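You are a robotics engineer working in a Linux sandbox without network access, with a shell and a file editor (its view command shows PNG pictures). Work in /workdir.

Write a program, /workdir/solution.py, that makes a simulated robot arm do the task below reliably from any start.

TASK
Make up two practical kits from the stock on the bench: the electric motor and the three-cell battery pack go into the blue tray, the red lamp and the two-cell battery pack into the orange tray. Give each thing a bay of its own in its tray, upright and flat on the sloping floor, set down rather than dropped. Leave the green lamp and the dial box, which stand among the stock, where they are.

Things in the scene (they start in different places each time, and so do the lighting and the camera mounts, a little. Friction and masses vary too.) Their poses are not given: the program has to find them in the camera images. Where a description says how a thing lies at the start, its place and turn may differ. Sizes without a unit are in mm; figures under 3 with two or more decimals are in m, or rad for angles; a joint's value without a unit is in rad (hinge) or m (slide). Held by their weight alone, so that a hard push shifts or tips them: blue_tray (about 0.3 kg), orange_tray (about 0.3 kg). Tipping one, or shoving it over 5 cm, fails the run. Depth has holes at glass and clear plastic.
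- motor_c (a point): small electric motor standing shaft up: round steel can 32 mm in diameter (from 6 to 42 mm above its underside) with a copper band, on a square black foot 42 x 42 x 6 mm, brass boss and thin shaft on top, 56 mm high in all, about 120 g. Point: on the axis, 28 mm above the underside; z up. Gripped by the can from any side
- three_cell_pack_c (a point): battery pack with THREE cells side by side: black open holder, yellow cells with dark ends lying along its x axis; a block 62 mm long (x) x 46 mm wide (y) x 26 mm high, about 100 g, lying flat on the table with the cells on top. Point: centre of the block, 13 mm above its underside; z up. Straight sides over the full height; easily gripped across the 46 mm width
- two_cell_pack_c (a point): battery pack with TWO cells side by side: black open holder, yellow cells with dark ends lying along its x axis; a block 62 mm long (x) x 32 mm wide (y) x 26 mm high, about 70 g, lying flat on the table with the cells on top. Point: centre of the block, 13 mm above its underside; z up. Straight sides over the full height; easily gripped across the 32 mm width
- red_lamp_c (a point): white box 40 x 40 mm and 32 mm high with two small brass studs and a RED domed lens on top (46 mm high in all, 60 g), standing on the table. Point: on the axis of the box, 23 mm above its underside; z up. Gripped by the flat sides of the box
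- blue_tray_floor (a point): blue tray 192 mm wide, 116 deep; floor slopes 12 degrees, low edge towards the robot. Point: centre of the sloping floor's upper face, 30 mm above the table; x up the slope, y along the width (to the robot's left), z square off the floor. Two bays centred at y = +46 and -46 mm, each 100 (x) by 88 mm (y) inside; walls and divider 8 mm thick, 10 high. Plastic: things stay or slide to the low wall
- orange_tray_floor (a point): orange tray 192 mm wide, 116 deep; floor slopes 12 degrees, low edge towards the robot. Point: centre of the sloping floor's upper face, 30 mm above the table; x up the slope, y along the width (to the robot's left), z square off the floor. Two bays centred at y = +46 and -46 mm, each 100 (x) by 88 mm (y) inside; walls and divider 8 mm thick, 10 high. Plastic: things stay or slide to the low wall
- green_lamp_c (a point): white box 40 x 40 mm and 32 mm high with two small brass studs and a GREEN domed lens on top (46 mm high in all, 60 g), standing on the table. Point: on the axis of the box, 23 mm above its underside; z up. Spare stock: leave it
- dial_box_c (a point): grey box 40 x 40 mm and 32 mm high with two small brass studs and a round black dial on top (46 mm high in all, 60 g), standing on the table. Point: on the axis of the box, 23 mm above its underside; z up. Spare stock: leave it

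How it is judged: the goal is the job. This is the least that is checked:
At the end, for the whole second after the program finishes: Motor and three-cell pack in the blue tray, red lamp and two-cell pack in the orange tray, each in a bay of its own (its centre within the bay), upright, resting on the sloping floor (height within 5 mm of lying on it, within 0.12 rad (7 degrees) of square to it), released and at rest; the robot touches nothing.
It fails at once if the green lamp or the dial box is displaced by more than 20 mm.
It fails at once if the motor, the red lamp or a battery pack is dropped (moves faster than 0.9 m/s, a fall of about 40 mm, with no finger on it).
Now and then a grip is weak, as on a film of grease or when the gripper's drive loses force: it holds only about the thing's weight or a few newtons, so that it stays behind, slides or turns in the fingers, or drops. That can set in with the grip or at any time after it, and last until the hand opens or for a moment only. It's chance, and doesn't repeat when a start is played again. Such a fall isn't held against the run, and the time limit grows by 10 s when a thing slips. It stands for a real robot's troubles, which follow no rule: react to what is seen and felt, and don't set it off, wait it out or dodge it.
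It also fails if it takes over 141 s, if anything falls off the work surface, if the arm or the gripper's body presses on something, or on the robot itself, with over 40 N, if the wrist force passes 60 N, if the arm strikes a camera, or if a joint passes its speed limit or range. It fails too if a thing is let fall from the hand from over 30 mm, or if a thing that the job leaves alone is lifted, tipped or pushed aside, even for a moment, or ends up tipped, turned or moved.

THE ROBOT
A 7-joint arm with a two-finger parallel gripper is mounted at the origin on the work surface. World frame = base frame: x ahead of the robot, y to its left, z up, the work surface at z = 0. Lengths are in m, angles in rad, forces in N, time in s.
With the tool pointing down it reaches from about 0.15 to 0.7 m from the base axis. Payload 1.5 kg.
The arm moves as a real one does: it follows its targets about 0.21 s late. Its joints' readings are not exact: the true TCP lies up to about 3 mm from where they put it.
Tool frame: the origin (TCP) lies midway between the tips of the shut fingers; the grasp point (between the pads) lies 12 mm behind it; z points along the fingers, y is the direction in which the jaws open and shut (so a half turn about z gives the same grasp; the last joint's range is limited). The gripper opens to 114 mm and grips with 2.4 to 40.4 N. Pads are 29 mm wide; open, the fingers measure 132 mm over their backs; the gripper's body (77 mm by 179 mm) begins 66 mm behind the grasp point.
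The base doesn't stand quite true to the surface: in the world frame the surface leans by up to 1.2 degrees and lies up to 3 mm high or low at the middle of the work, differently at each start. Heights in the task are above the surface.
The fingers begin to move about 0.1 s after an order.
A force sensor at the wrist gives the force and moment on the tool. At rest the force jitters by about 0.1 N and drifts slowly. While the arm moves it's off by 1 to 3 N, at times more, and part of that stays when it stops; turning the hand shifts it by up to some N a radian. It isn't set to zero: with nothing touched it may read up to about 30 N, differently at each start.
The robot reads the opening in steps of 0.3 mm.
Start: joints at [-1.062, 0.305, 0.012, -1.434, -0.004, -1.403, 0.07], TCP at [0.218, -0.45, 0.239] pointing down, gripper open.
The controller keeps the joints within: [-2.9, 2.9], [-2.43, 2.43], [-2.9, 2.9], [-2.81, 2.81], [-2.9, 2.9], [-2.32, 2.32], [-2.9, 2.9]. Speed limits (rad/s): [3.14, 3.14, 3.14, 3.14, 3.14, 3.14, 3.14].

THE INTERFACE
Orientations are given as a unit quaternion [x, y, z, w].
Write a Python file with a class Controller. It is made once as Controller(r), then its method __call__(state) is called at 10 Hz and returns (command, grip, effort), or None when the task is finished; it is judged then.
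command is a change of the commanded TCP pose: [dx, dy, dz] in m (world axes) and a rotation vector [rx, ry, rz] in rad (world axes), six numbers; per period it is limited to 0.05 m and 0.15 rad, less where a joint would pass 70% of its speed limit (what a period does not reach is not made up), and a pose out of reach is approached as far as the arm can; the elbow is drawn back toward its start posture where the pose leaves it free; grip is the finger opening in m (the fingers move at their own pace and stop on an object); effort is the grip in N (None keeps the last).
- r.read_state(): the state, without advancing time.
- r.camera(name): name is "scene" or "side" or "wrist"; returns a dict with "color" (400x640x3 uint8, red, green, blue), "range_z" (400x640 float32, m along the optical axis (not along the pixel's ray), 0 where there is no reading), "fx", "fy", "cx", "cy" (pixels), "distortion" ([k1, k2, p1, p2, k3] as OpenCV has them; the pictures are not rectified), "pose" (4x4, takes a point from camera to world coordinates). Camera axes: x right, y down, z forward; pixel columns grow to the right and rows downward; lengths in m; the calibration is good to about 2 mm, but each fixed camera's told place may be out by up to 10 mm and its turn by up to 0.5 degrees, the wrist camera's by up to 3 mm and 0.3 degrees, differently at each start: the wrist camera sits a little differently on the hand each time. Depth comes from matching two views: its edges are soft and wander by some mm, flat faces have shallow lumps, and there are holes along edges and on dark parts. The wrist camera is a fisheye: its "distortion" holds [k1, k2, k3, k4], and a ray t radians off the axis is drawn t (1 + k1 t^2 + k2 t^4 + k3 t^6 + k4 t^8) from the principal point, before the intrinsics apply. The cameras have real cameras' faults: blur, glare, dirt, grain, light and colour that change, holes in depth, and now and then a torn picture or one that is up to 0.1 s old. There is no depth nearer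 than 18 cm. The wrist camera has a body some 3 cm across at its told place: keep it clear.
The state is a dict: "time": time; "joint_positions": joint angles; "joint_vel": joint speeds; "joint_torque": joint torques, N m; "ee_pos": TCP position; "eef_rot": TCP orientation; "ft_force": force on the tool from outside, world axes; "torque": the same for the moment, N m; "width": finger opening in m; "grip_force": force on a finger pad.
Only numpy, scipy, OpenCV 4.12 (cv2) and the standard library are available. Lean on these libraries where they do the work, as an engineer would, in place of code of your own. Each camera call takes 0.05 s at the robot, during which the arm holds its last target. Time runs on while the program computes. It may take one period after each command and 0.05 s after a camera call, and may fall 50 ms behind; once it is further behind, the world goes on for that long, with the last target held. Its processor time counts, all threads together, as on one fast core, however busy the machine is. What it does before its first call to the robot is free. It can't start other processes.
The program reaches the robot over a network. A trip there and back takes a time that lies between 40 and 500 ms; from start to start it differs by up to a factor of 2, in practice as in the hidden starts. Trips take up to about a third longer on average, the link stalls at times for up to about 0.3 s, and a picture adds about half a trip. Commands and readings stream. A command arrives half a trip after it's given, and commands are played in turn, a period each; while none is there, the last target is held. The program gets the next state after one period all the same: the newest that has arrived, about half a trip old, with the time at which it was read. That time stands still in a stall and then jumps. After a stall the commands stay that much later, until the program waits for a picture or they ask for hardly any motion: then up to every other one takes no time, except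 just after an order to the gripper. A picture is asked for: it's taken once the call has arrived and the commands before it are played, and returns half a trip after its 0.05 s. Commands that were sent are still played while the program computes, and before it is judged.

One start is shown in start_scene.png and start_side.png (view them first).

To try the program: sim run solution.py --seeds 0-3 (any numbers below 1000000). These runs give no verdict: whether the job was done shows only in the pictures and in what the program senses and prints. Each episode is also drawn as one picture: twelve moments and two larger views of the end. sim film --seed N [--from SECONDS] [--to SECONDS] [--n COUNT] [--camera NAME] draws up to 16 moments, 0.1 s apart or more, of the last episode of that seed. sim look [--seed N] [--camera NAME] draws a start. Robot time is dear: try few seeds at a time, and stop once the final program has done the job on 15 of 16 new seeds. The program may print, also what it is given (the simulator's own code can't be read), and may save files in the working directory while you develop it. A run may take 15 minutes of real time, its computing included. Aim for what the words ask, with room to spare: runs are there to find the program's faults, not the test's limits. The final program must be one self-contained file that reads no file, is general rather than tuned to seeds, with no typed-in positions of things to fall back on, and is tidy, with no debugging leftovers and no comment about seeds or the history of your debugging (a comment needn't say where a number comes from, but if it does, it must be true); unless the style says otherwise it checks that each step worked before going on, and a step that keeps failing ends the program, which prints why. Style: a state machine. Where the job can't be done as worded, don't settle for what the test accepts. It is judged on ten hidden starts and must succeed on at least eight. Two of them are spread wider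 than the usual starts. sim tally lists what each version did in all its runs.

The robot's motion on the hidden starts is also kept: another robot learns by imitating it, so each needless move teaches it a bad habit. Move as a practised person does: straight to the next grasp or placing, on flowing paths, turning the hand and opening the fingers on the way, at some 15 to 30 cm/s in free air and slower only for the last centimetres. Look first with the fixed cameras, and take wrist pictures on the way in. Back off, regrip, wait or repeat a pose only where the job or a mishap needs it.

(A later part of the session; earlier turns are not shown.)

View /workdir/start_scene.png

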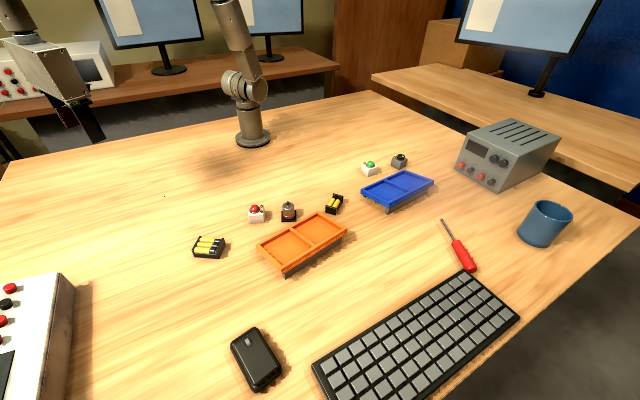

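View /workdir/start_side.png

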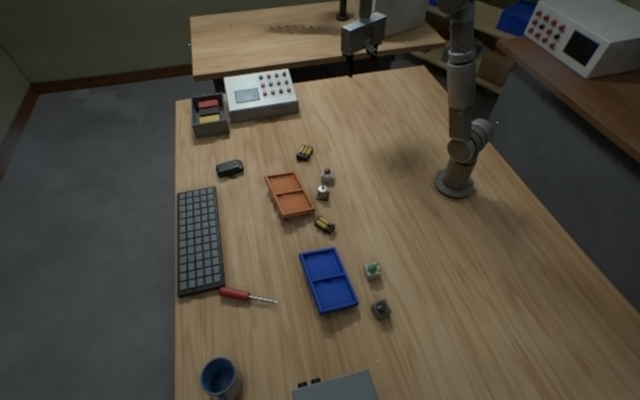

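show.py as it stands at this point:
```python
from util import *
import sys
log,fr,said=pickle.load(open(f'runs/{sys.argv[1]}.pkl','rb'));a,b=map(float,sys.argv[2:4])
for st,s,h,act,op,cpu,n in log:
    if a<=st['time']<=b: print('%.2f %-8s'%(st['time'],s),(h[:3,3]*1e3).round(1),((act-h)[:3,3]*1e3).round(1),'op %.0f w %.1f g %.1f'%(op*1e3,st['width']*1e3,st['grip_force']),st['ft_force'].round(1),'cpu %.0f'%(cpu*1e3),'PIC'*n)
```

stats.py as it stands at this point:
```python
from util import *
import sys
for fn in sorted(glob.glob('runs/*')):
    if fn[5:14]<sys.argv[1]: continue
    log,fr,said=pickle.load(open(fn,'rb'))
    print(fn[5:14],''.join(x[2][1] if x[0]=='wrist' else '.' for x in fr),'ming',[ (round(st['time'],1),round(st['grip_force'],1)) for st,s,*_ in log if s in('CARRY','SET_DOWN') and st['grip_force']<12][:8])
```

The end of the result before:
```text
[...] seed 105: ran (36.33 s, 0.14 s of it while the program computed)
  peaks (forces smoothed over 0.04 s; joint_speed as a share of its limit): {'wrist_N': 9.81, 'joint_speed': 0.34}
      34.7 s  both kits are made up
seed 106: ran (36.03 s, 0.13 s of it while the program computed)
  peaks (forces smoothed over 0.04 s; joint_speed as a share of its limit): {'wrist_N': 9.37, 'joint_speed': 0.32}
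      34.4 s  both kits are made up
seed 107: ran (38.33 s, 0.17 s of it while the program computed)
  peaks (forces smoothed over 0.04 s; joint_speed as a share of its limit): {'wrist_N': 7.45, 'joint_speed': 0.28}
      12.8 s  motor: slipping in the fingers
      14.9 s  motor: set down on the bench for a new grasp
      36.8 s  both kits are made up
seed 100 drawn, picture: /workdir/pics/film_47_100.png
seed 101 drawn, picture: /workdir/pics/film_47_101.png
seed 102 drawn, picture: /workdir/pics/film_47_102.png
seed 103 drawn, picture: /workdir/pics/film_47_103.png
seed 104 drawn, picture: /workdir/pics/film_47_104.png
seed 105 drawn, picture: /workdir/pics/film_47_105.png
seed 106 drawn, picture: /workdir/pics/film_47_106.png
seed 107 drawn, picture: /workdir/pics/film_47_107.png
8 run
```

```bash
cd /workdir; cat > ends.py <<'E'
import cv2,sys,glob,numpy as np
I=[]
for s in sys.argv[1:]:
    im=cv2.imread(sorted(glob.glob(f'pics/film_*_{s}.png'))[-1]);a=im[:225,:300];e=im[675:,600:];l=im[450:675,900:]
    t=np.hstack([np.vstack([a,l]),e[:450]]);cv2.putText(t,s,(310,440),0,1,(0,255,255),2);I.append(t)
cv2.imwrite('m.png',np.vstack([np.hstack(I[k:k+2]) for k in range(0,len(I),2)]))
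E
python3 ends.py 100 101 102 103 104 105 106 107; sim film --seed 101 --from 19 --to 28 --n 16 --camera wrist
```

View /workdir/m.png

```text
picture: /workdir/pics/part_0_101.png
```

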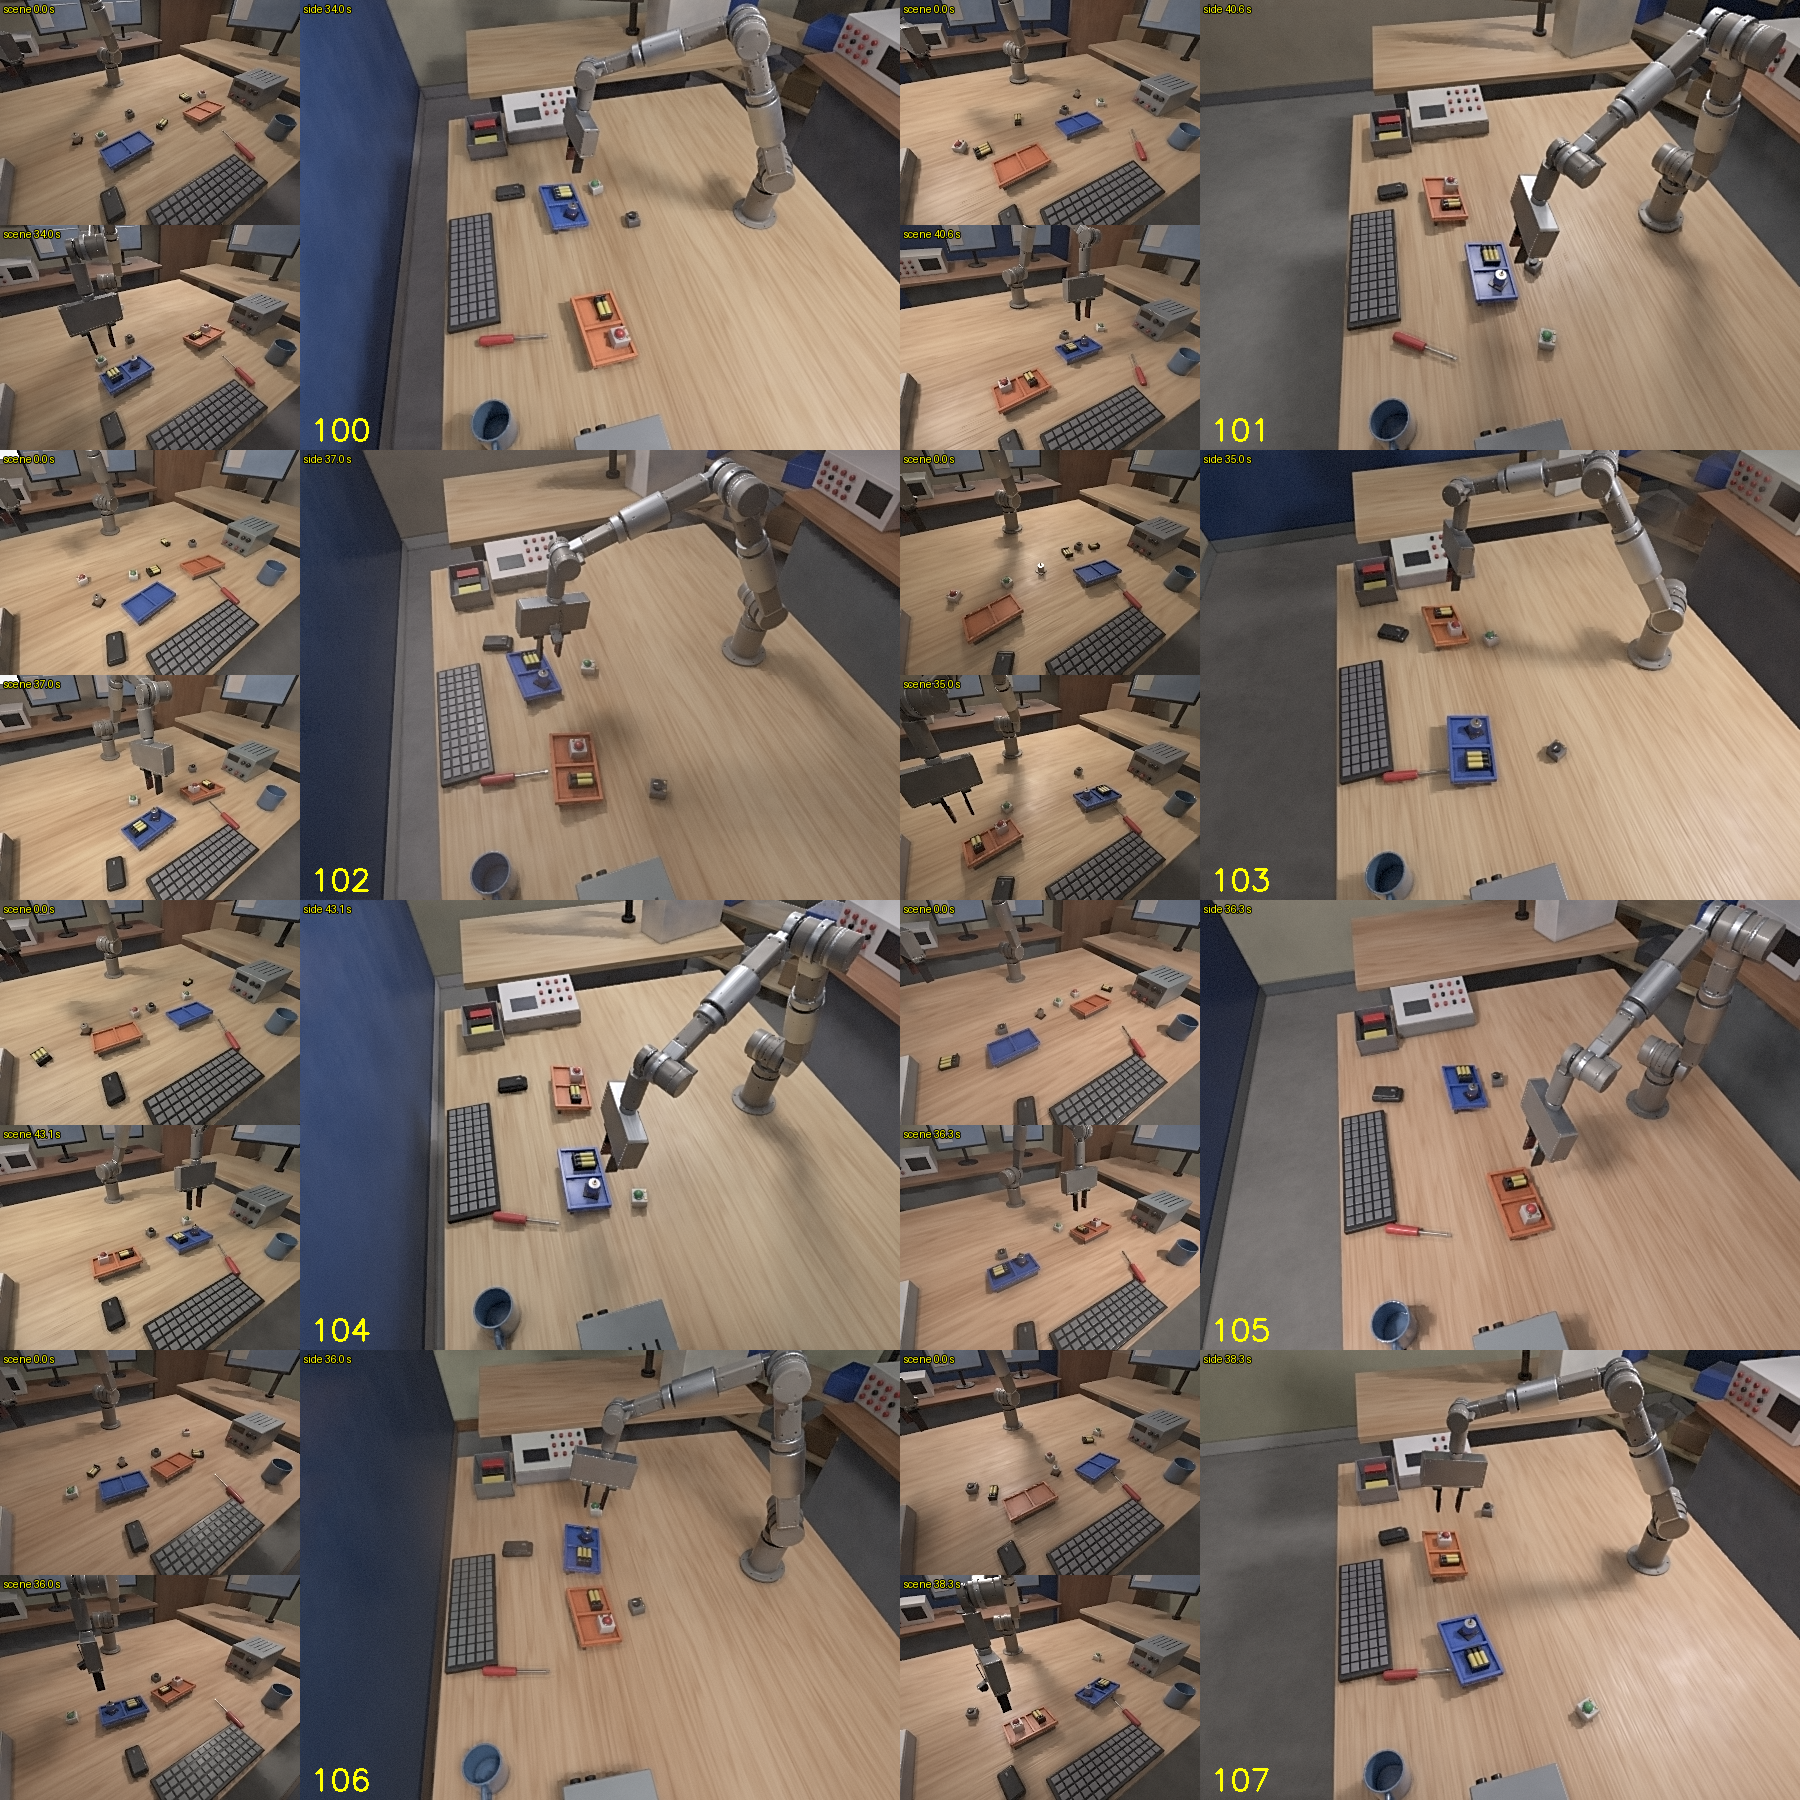

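```bash
cd /workdir; python3 show.py 219001084 10.3 11.6 | cut -c1-100; python3 stats.py 218400000 | cut -c1-250; sim run solution.py --seeds 108-115 | grep -v -e printed -e 'stands in' -e drawn; python3 ends.py 108 109 110 111 112 113 114 115
```

View /workdir/m.png

```text
10.34 CLOSE    [ 593.2 -367.8    8. ] [2.2 0.9 5.3] op 0 w 63.5 g 0.0 [-21.9  15.   -2.9] cpu 0 
10.44 CLOSE    [ 593.2 -367.8    8. ] [1.8 0.8 2.5] op 0 w 55.3 g 0.0 [-22.2  15.6  -2.3] cpu 0 
10.54 CLOSE    [ 593.2 -367.8    8. ] [1.7 0.5 1.5] op 0 w 44.4 g 0.0 [-21.8  14.5  -2. ] cpu 0 
10.64 CARRY    [ 593.2 -367.8   10.7] [ 1.6  0.3 -1.4] op 0 w 39.8 g 16.0 [-22.1  15.1  -1.1] cpu 3 
10.74 CARRY    [ 593.2 -367.8   18.7] [ 1.6  0.4 -9.4] op 0 w 39.8 g 16.0 [-22.2  15.   -0.2] cpu 0 
10.84 SLIP     [ 593.2 -367.8   18.7] [ 1.6  0.4 -9.7] op 0 w 40.1 g 3.8 [-21.8  14.8  -2.1] cpu 0 
10.94 SLIP     [ 593.2 -367.8   18.7] [ 1.   0.8 -9.8] op 0 w 40.1 g 3.2 [-21.2  15.   -2.3] cpu 0 
11.04 SLIP     [ 593.2 -367.8   18.7] [-1.3  2.  -9.8] op 0 w 40.1 g 3.2 [-22.1  15.1  -2.3] cpu 0 
11.14 SLIP     [ 593.2 -367.8   18.7] [-1.9  2.4 -8.7] op 0 w 40.1 g 3.2 [-22.2  15.   -2.8] cpu 1 
11.24 SLIP     [ 593.2 -367.8   18.7] [-1.   1.8 -5.7] op 0 w 40.1 g 3.2 [-22.2  15.5  -2.1] cpu 0 
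11.34 SLIP     [ 593.2 -367.8   18.7] [-0.1  1.3 -3.2] op 0 w 40.1 g 3.2 [-22.4  15.3  -2.2] cpu 0 
11.44 SLIP     [ 593.2 -367.8   18.7] [ 0.4  1.  -1.6] op 0 w 40.1 g 3.2 [-21.8  15.5  -2.4] cpu 0 
11.54 SET_DOWN [ 593.2 -367.8   17. ] [0.7 0.8 0.9] op 0 w 40.1 g 3.2 [-21.8  14.9  -2.3] cpu 4 
218465874 ..OOOAOOOOAOAOAOAHOOOAHOOOOOO ming [(5.5, 4.5), (12.0, 0.0), (19.8, 0.4)]
218466224 ..OOOO..OOOOOAOAHOOAHOOOOOOOOO ming [(11.1, 6.1), (18.5, 8.1), (24.3, 1.2), (45.6, 0.0)]
219000560 ..OOAHOAOO..OO..OO..OO..OO..OO ming [(5.7, 0.1), (18.5, 0.0), (18.6, 0.0)]
219000648 ..OOAHOOAHOAHOAH ming []
219001075 ..OOOOAOAHOOO..OAOAOAHOOAHOAH ming [(14.9, 5.8)]
219001084 ..OOOOAOO..OOAHOAHOAHOAOAOAOAH ming [(6.1, 0.0), (11.5, 3.2), (11.6, 3.2), (11.7, 3.2), (11.8, 3.2), (11.9, 3.2), (12.0, 3.2), (12.1, 3.2)]
219438004 ..OOOAHOAHOOOAHOAH ming [(23.8, 4.6)]
219587515 ..OOAHOOAOAHOAHOAH ming [(5.6, 0.0), (17.7, 0.0)]
219587678 ..OOAOAOOAHOAOO..OAOOAHOAHOAH ming [(5.5, 0.0), (38.2, 0.0)]
219587772 ..OOAHOOOAHOAHOAH ming []
seed 108: ran (43.41 s, 0.13 s of it while the program computed)
  peaks (forces smoothed over 0.04 s; joint_speed as a share of its limit): {'wrist_N': 9.78, 'joint_speed': 0.31}
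      31.9 s  motor: slipping in the fingers
      34.0 s  motor: set down on the bench for a new grasp
      41.9 s  both kits are made up
seed 109: ran (33.15 s, 0.12 s of it while the program computed)
  peaks (forces smoothed over 0.04 s; joint_speed as a share of its limit): {'wrist_N': 8.26, 'joint_speed': 0.28}
      31.6 s  both kits are made up
seed 110: ran (36.59 s, 0.13 s of it while the program computed)
  peaks (forces smoothed over 0.04 s; joint_speed as a share of its limit): {'wrist_N': 9.4, 'joint_speed': 0.36}
      35.0 s  both kits are made up
seed 111: ran (34.59 s, 0.16 s of it while the program computed)
  peaks (forces smoothed over 0.04 s; joint_speed as a share of its limit): {'wrist_N': 8.9, 'joint_speed': 0.32}
      33.1 s  both kits are made up
seed 112: ran (35.71 s, 0.16 s of it while the program computed)
  peaks (forces smoothed over 0.04 s; joint_speed as a share of its limit): {'wrist_N': 6.72, 'joint_speed': 0.3}
      34.1 s  both kits are made up
seed 113: ran (37.21 s, 0.12 s of it while the program computed)
  peaks (forces smoothed over 0.04 s; joint_speed as a share of its limit): {'wrist_N': 10.71, 'joint_speed': 0.35}
      35.7 s  both kits are made up
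seed 114: ran (34.84 s, 0.13 s of it while the program computed)
  peaks (forces smoothed over 0.04 s; joint_speed as a share of its limit): {'wrist_N': 8.0, 'joint_speed': 0.3}
      33.3 s  both kits are made up
seed 115: ran (34.76 s, 0.15 s of it while the program computed)
  peaks (forces smoothed over 0.04 s; joint_speed as a share of its limit): {'wrist_N': 7.19, 'joint_speed': 0.36}
      33.2 s  both kits are made up
8 run
```

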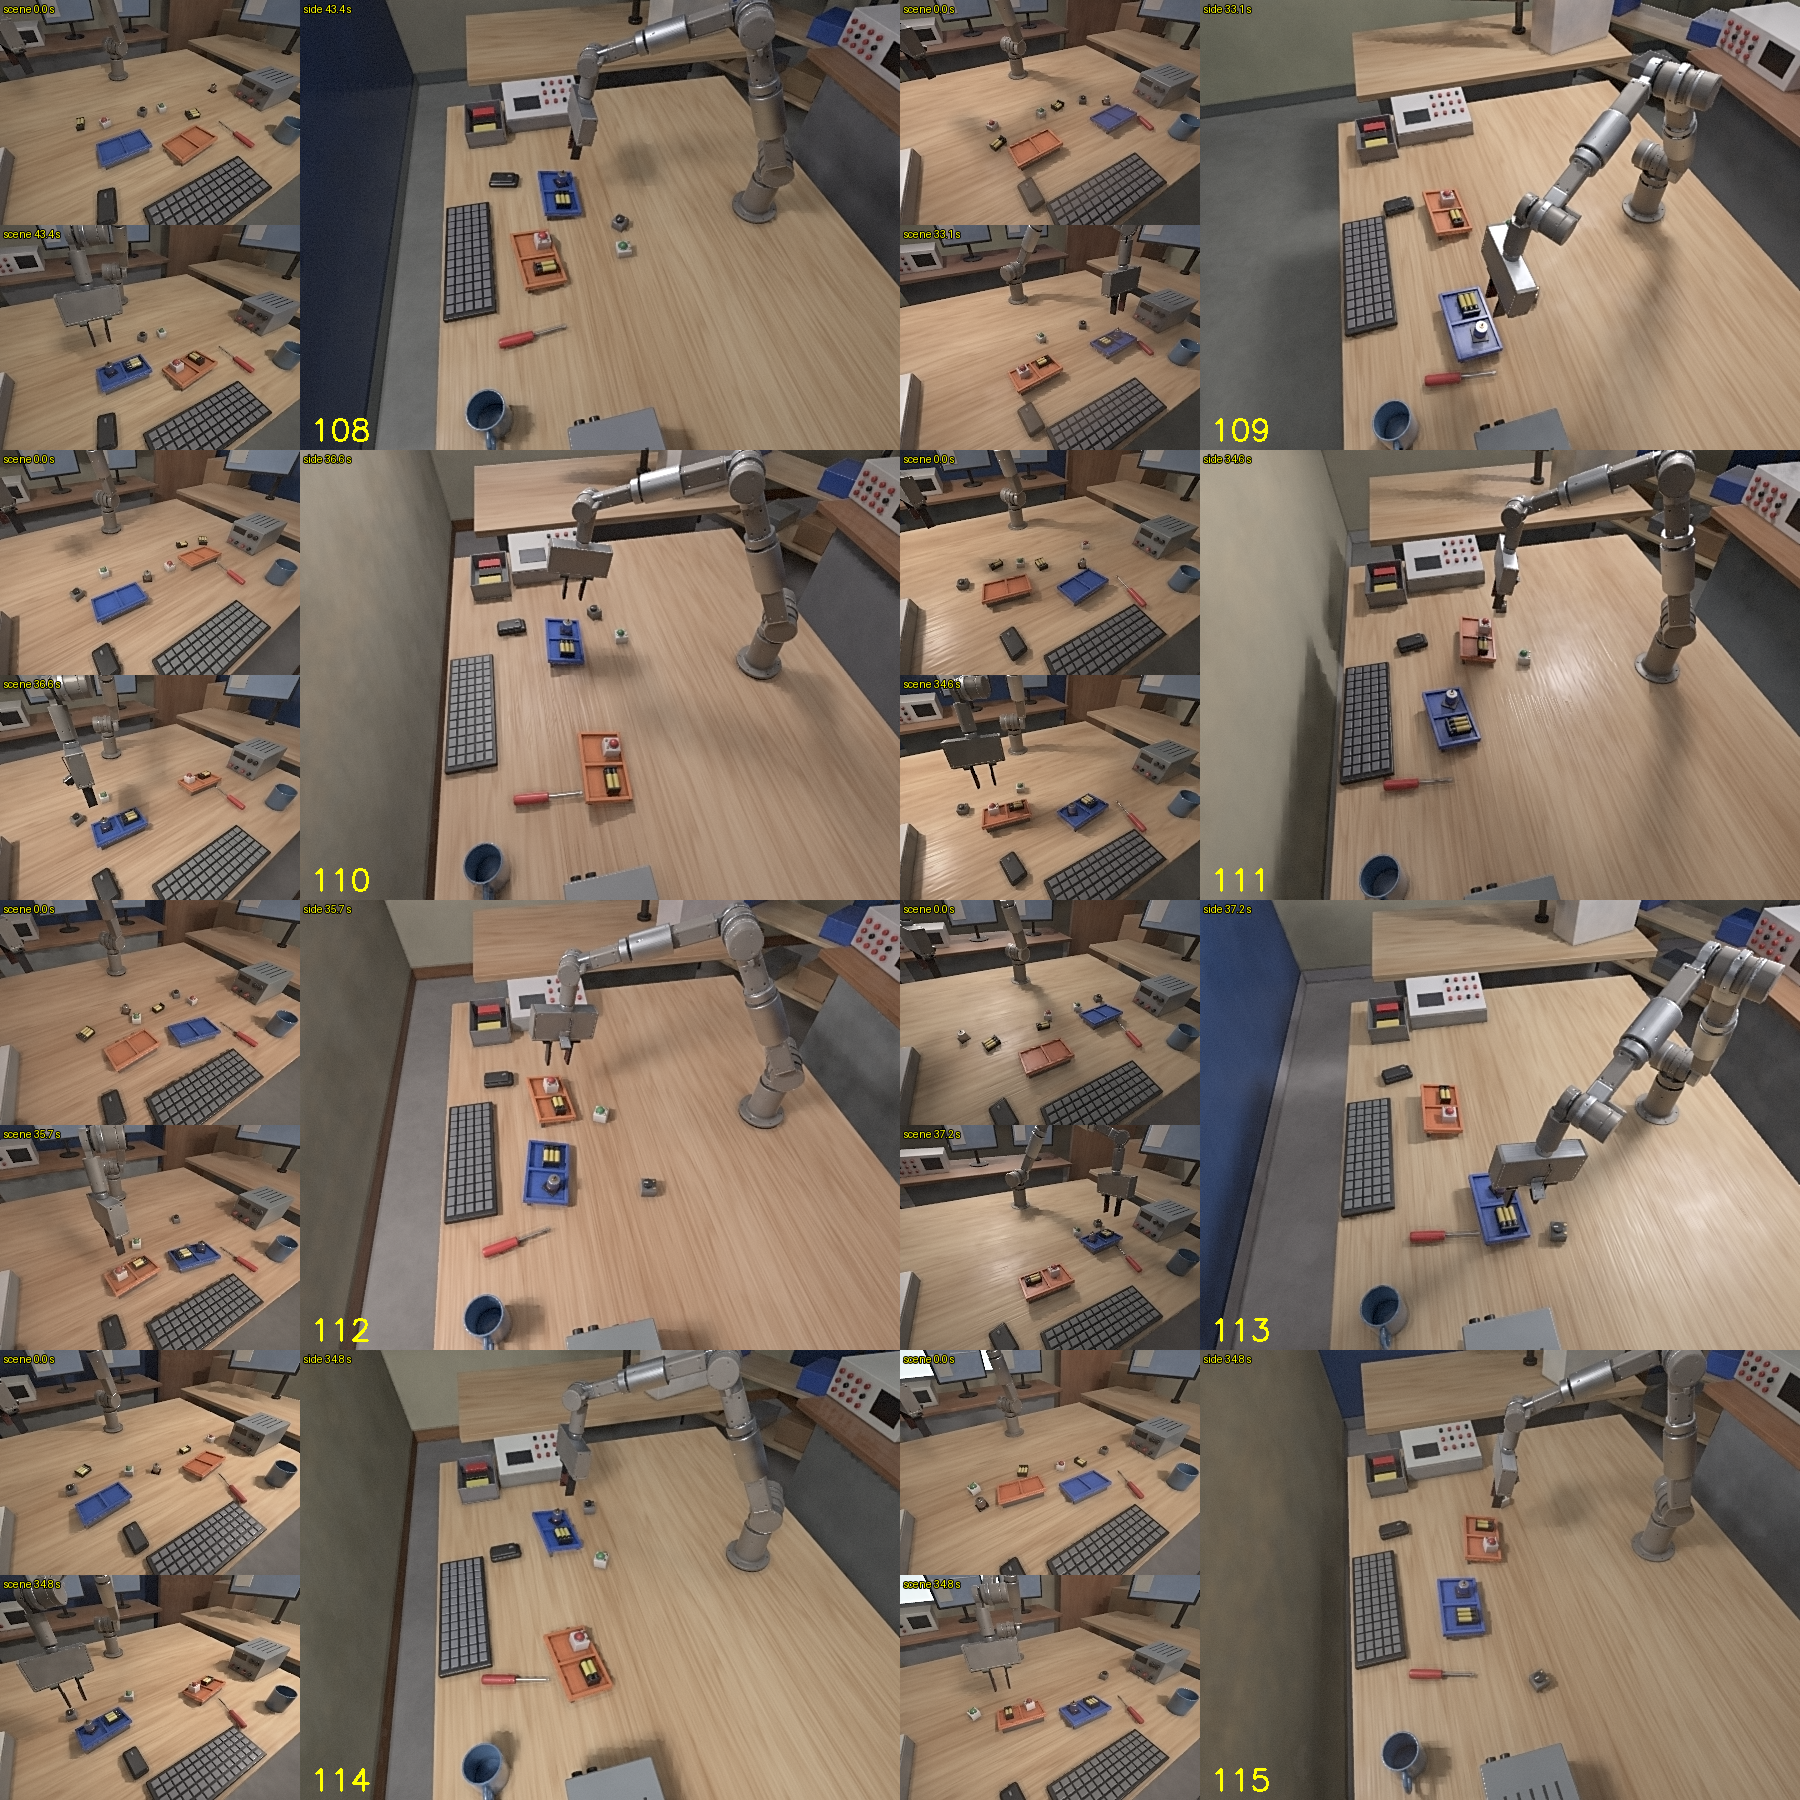

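```bash
cd /workdir; sim tally; python3 - <<'E'
import ast,re
s=open('solution.py').read();t=ast.parse(s)
names=[n.name for n in ast.walk(t) if isinstance(n,(ast.FunctionDef,ast.ClassDef))]+[x.id for n in t.body if isinstance(n,ast.Assign) for tg in n.targets for x in ast.walk(tg) if isinstance(x,ast.Name)]
print('named once:',[n for n in names if len(re.findall(r'\b'+n+r'\b',s))<2])
E
grep -n -i 'seed\b\|debug\|open(\|pickle\|print(\|^import\|^from' solution.py; ls -l --time-style=full-iso solution.py pics/film_*_100.png; sed -n 1,45p solution.py
```

```text
version 1, cap.py: 16 runs, on seeds 0-15; peak wrist force 1 N, highest fall 0 mm, largest shift of a thing to be left alone 0 mm
version 2, survey.py: 2 runs, on seeds 2-3; peak wrist force 1 N, highest fall 0 mm, largest shift of a thing to be left alone 0 mm
version 3, dev.py: 3 runs, on seeds 0-2; peak wrist force 9 N, highest fall 0 mm, largest shift of a thing to be left alone 0 mm
version 4, dev.py: 8 runs, on seeds 3-10; peak wrist force 14 N, highest fall 0 mm, largest shift of a thing to be left alone 0 mm
version 5, drop.py: 2 runs, on seeds 20-21; peak wrist force 12 N, highest fall 70 mm, largest shift of a thing to be left alone 6 mm
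version 6, drop.py: 7 runs, on seeds 22-25,27-28; peak wrist force 11 N, highest fall 72 mm, largest shift of a thing to be left alone 14 mm
version 7, swap.py: 1 runs, on seeds 26; peak wrist force 8 N, highest fall 0 mm, largest shift of a thing to be left alone 0 mm
version 8, solution.py as it stands: 16 runs, on seeds 100-115; peak wrist force 16 N, highest fall 0 mm, largest shift of a thing to be left alone 0 mm
named once: ['__call__', 'choose', 'locate', 'set_down', 'recover']
8:import enum
9:import itertools
10:from collections import Counter, namedtuple
12:import cv2
13:import numpy as np
14:from scipy.optimize import least_squares, linear_sum_assignment
15:from scipy.spatial import cKDTree
16:from scipy.spatial.transform import Rotation
979:        print(f"{self.arm.state['time']:6.1f} s  {text}")
-rw-r--r-- 1 agent agent 1952495 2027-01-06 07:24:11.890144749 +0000 pics/film_47_100.png
-rw-r--r-- 1 agent agent   59516 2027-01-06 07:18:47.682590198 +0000 solution.py
"""Make up two kits: put four parts from the bench into the bays of two sloping trays.

The fixed cameras give the layout and wrist pictures on the way in give the exact poses. A state
machine (class Controller) then picks, carries, sets down and checks one part after another.
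Poses are 4x4 matrices in the bench frame, which is the robot's frame levelled onto the work
surface. Lengths are in m unless said otherwise.
"""
import enum
import itertools
from collections import Counter, namedtuple

import cv2
import numpy as np
from scipy.optimize import least_squares, linear_sum_assignment
from scipy.spatial import cKDTree
from scipy.spatial.transform import Rotation

cv2.setNumThreads(1)

X, Y, UP = np.eye(3)
SLOPE = np.radians(12)
BENCH_MIN, BENCH_MAX = np.array([0.10, -0.70]), np.array([0.90, 0.70])     # area that is searched
CELL = 0.004                # of the height map

PERIOD = 0.1
CRUISE, ACCELERATION = 0.28, 0.6
TURN_ARM = np.array([0.22, 0.4, 0.4])       # path length that a radian of yaw, or of lean, counts for
LOOK_HEIGHT = 0.115         # of the hand above its grasp, for a wrist picture of the part
LOOK_BACK = 0.02            # the hand stays this far back, so the fingers don't hide the part
SHOULDER, WRIST_TO_TCP = np.array([0, 0, 0.2]), 0.32
GRIP_FORCE = 16.0
EMPTY = 0.0015              # opening below which the fingers hold nothing
TOUCH_FORCE, BUMP_FORCE = 2.5, 7.0
GOOD_FIT = 0.7              # largest misfit of a shape to a wrist picture that counts as a match
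RED_LENS = 0.3              # least lens_redness of the red lamp
MAX_TRIES = 8


# ---------------------------------------------------------------- geometry

def pose(position=(0, 0, 0), rotvec=(0, 0, 0)):
    T = np.eye(4)
    T[:3, :3] = cv2.Rodrigues(np.array(rotvec, float))[0]
    T[:3, 3] = position
    return T
```

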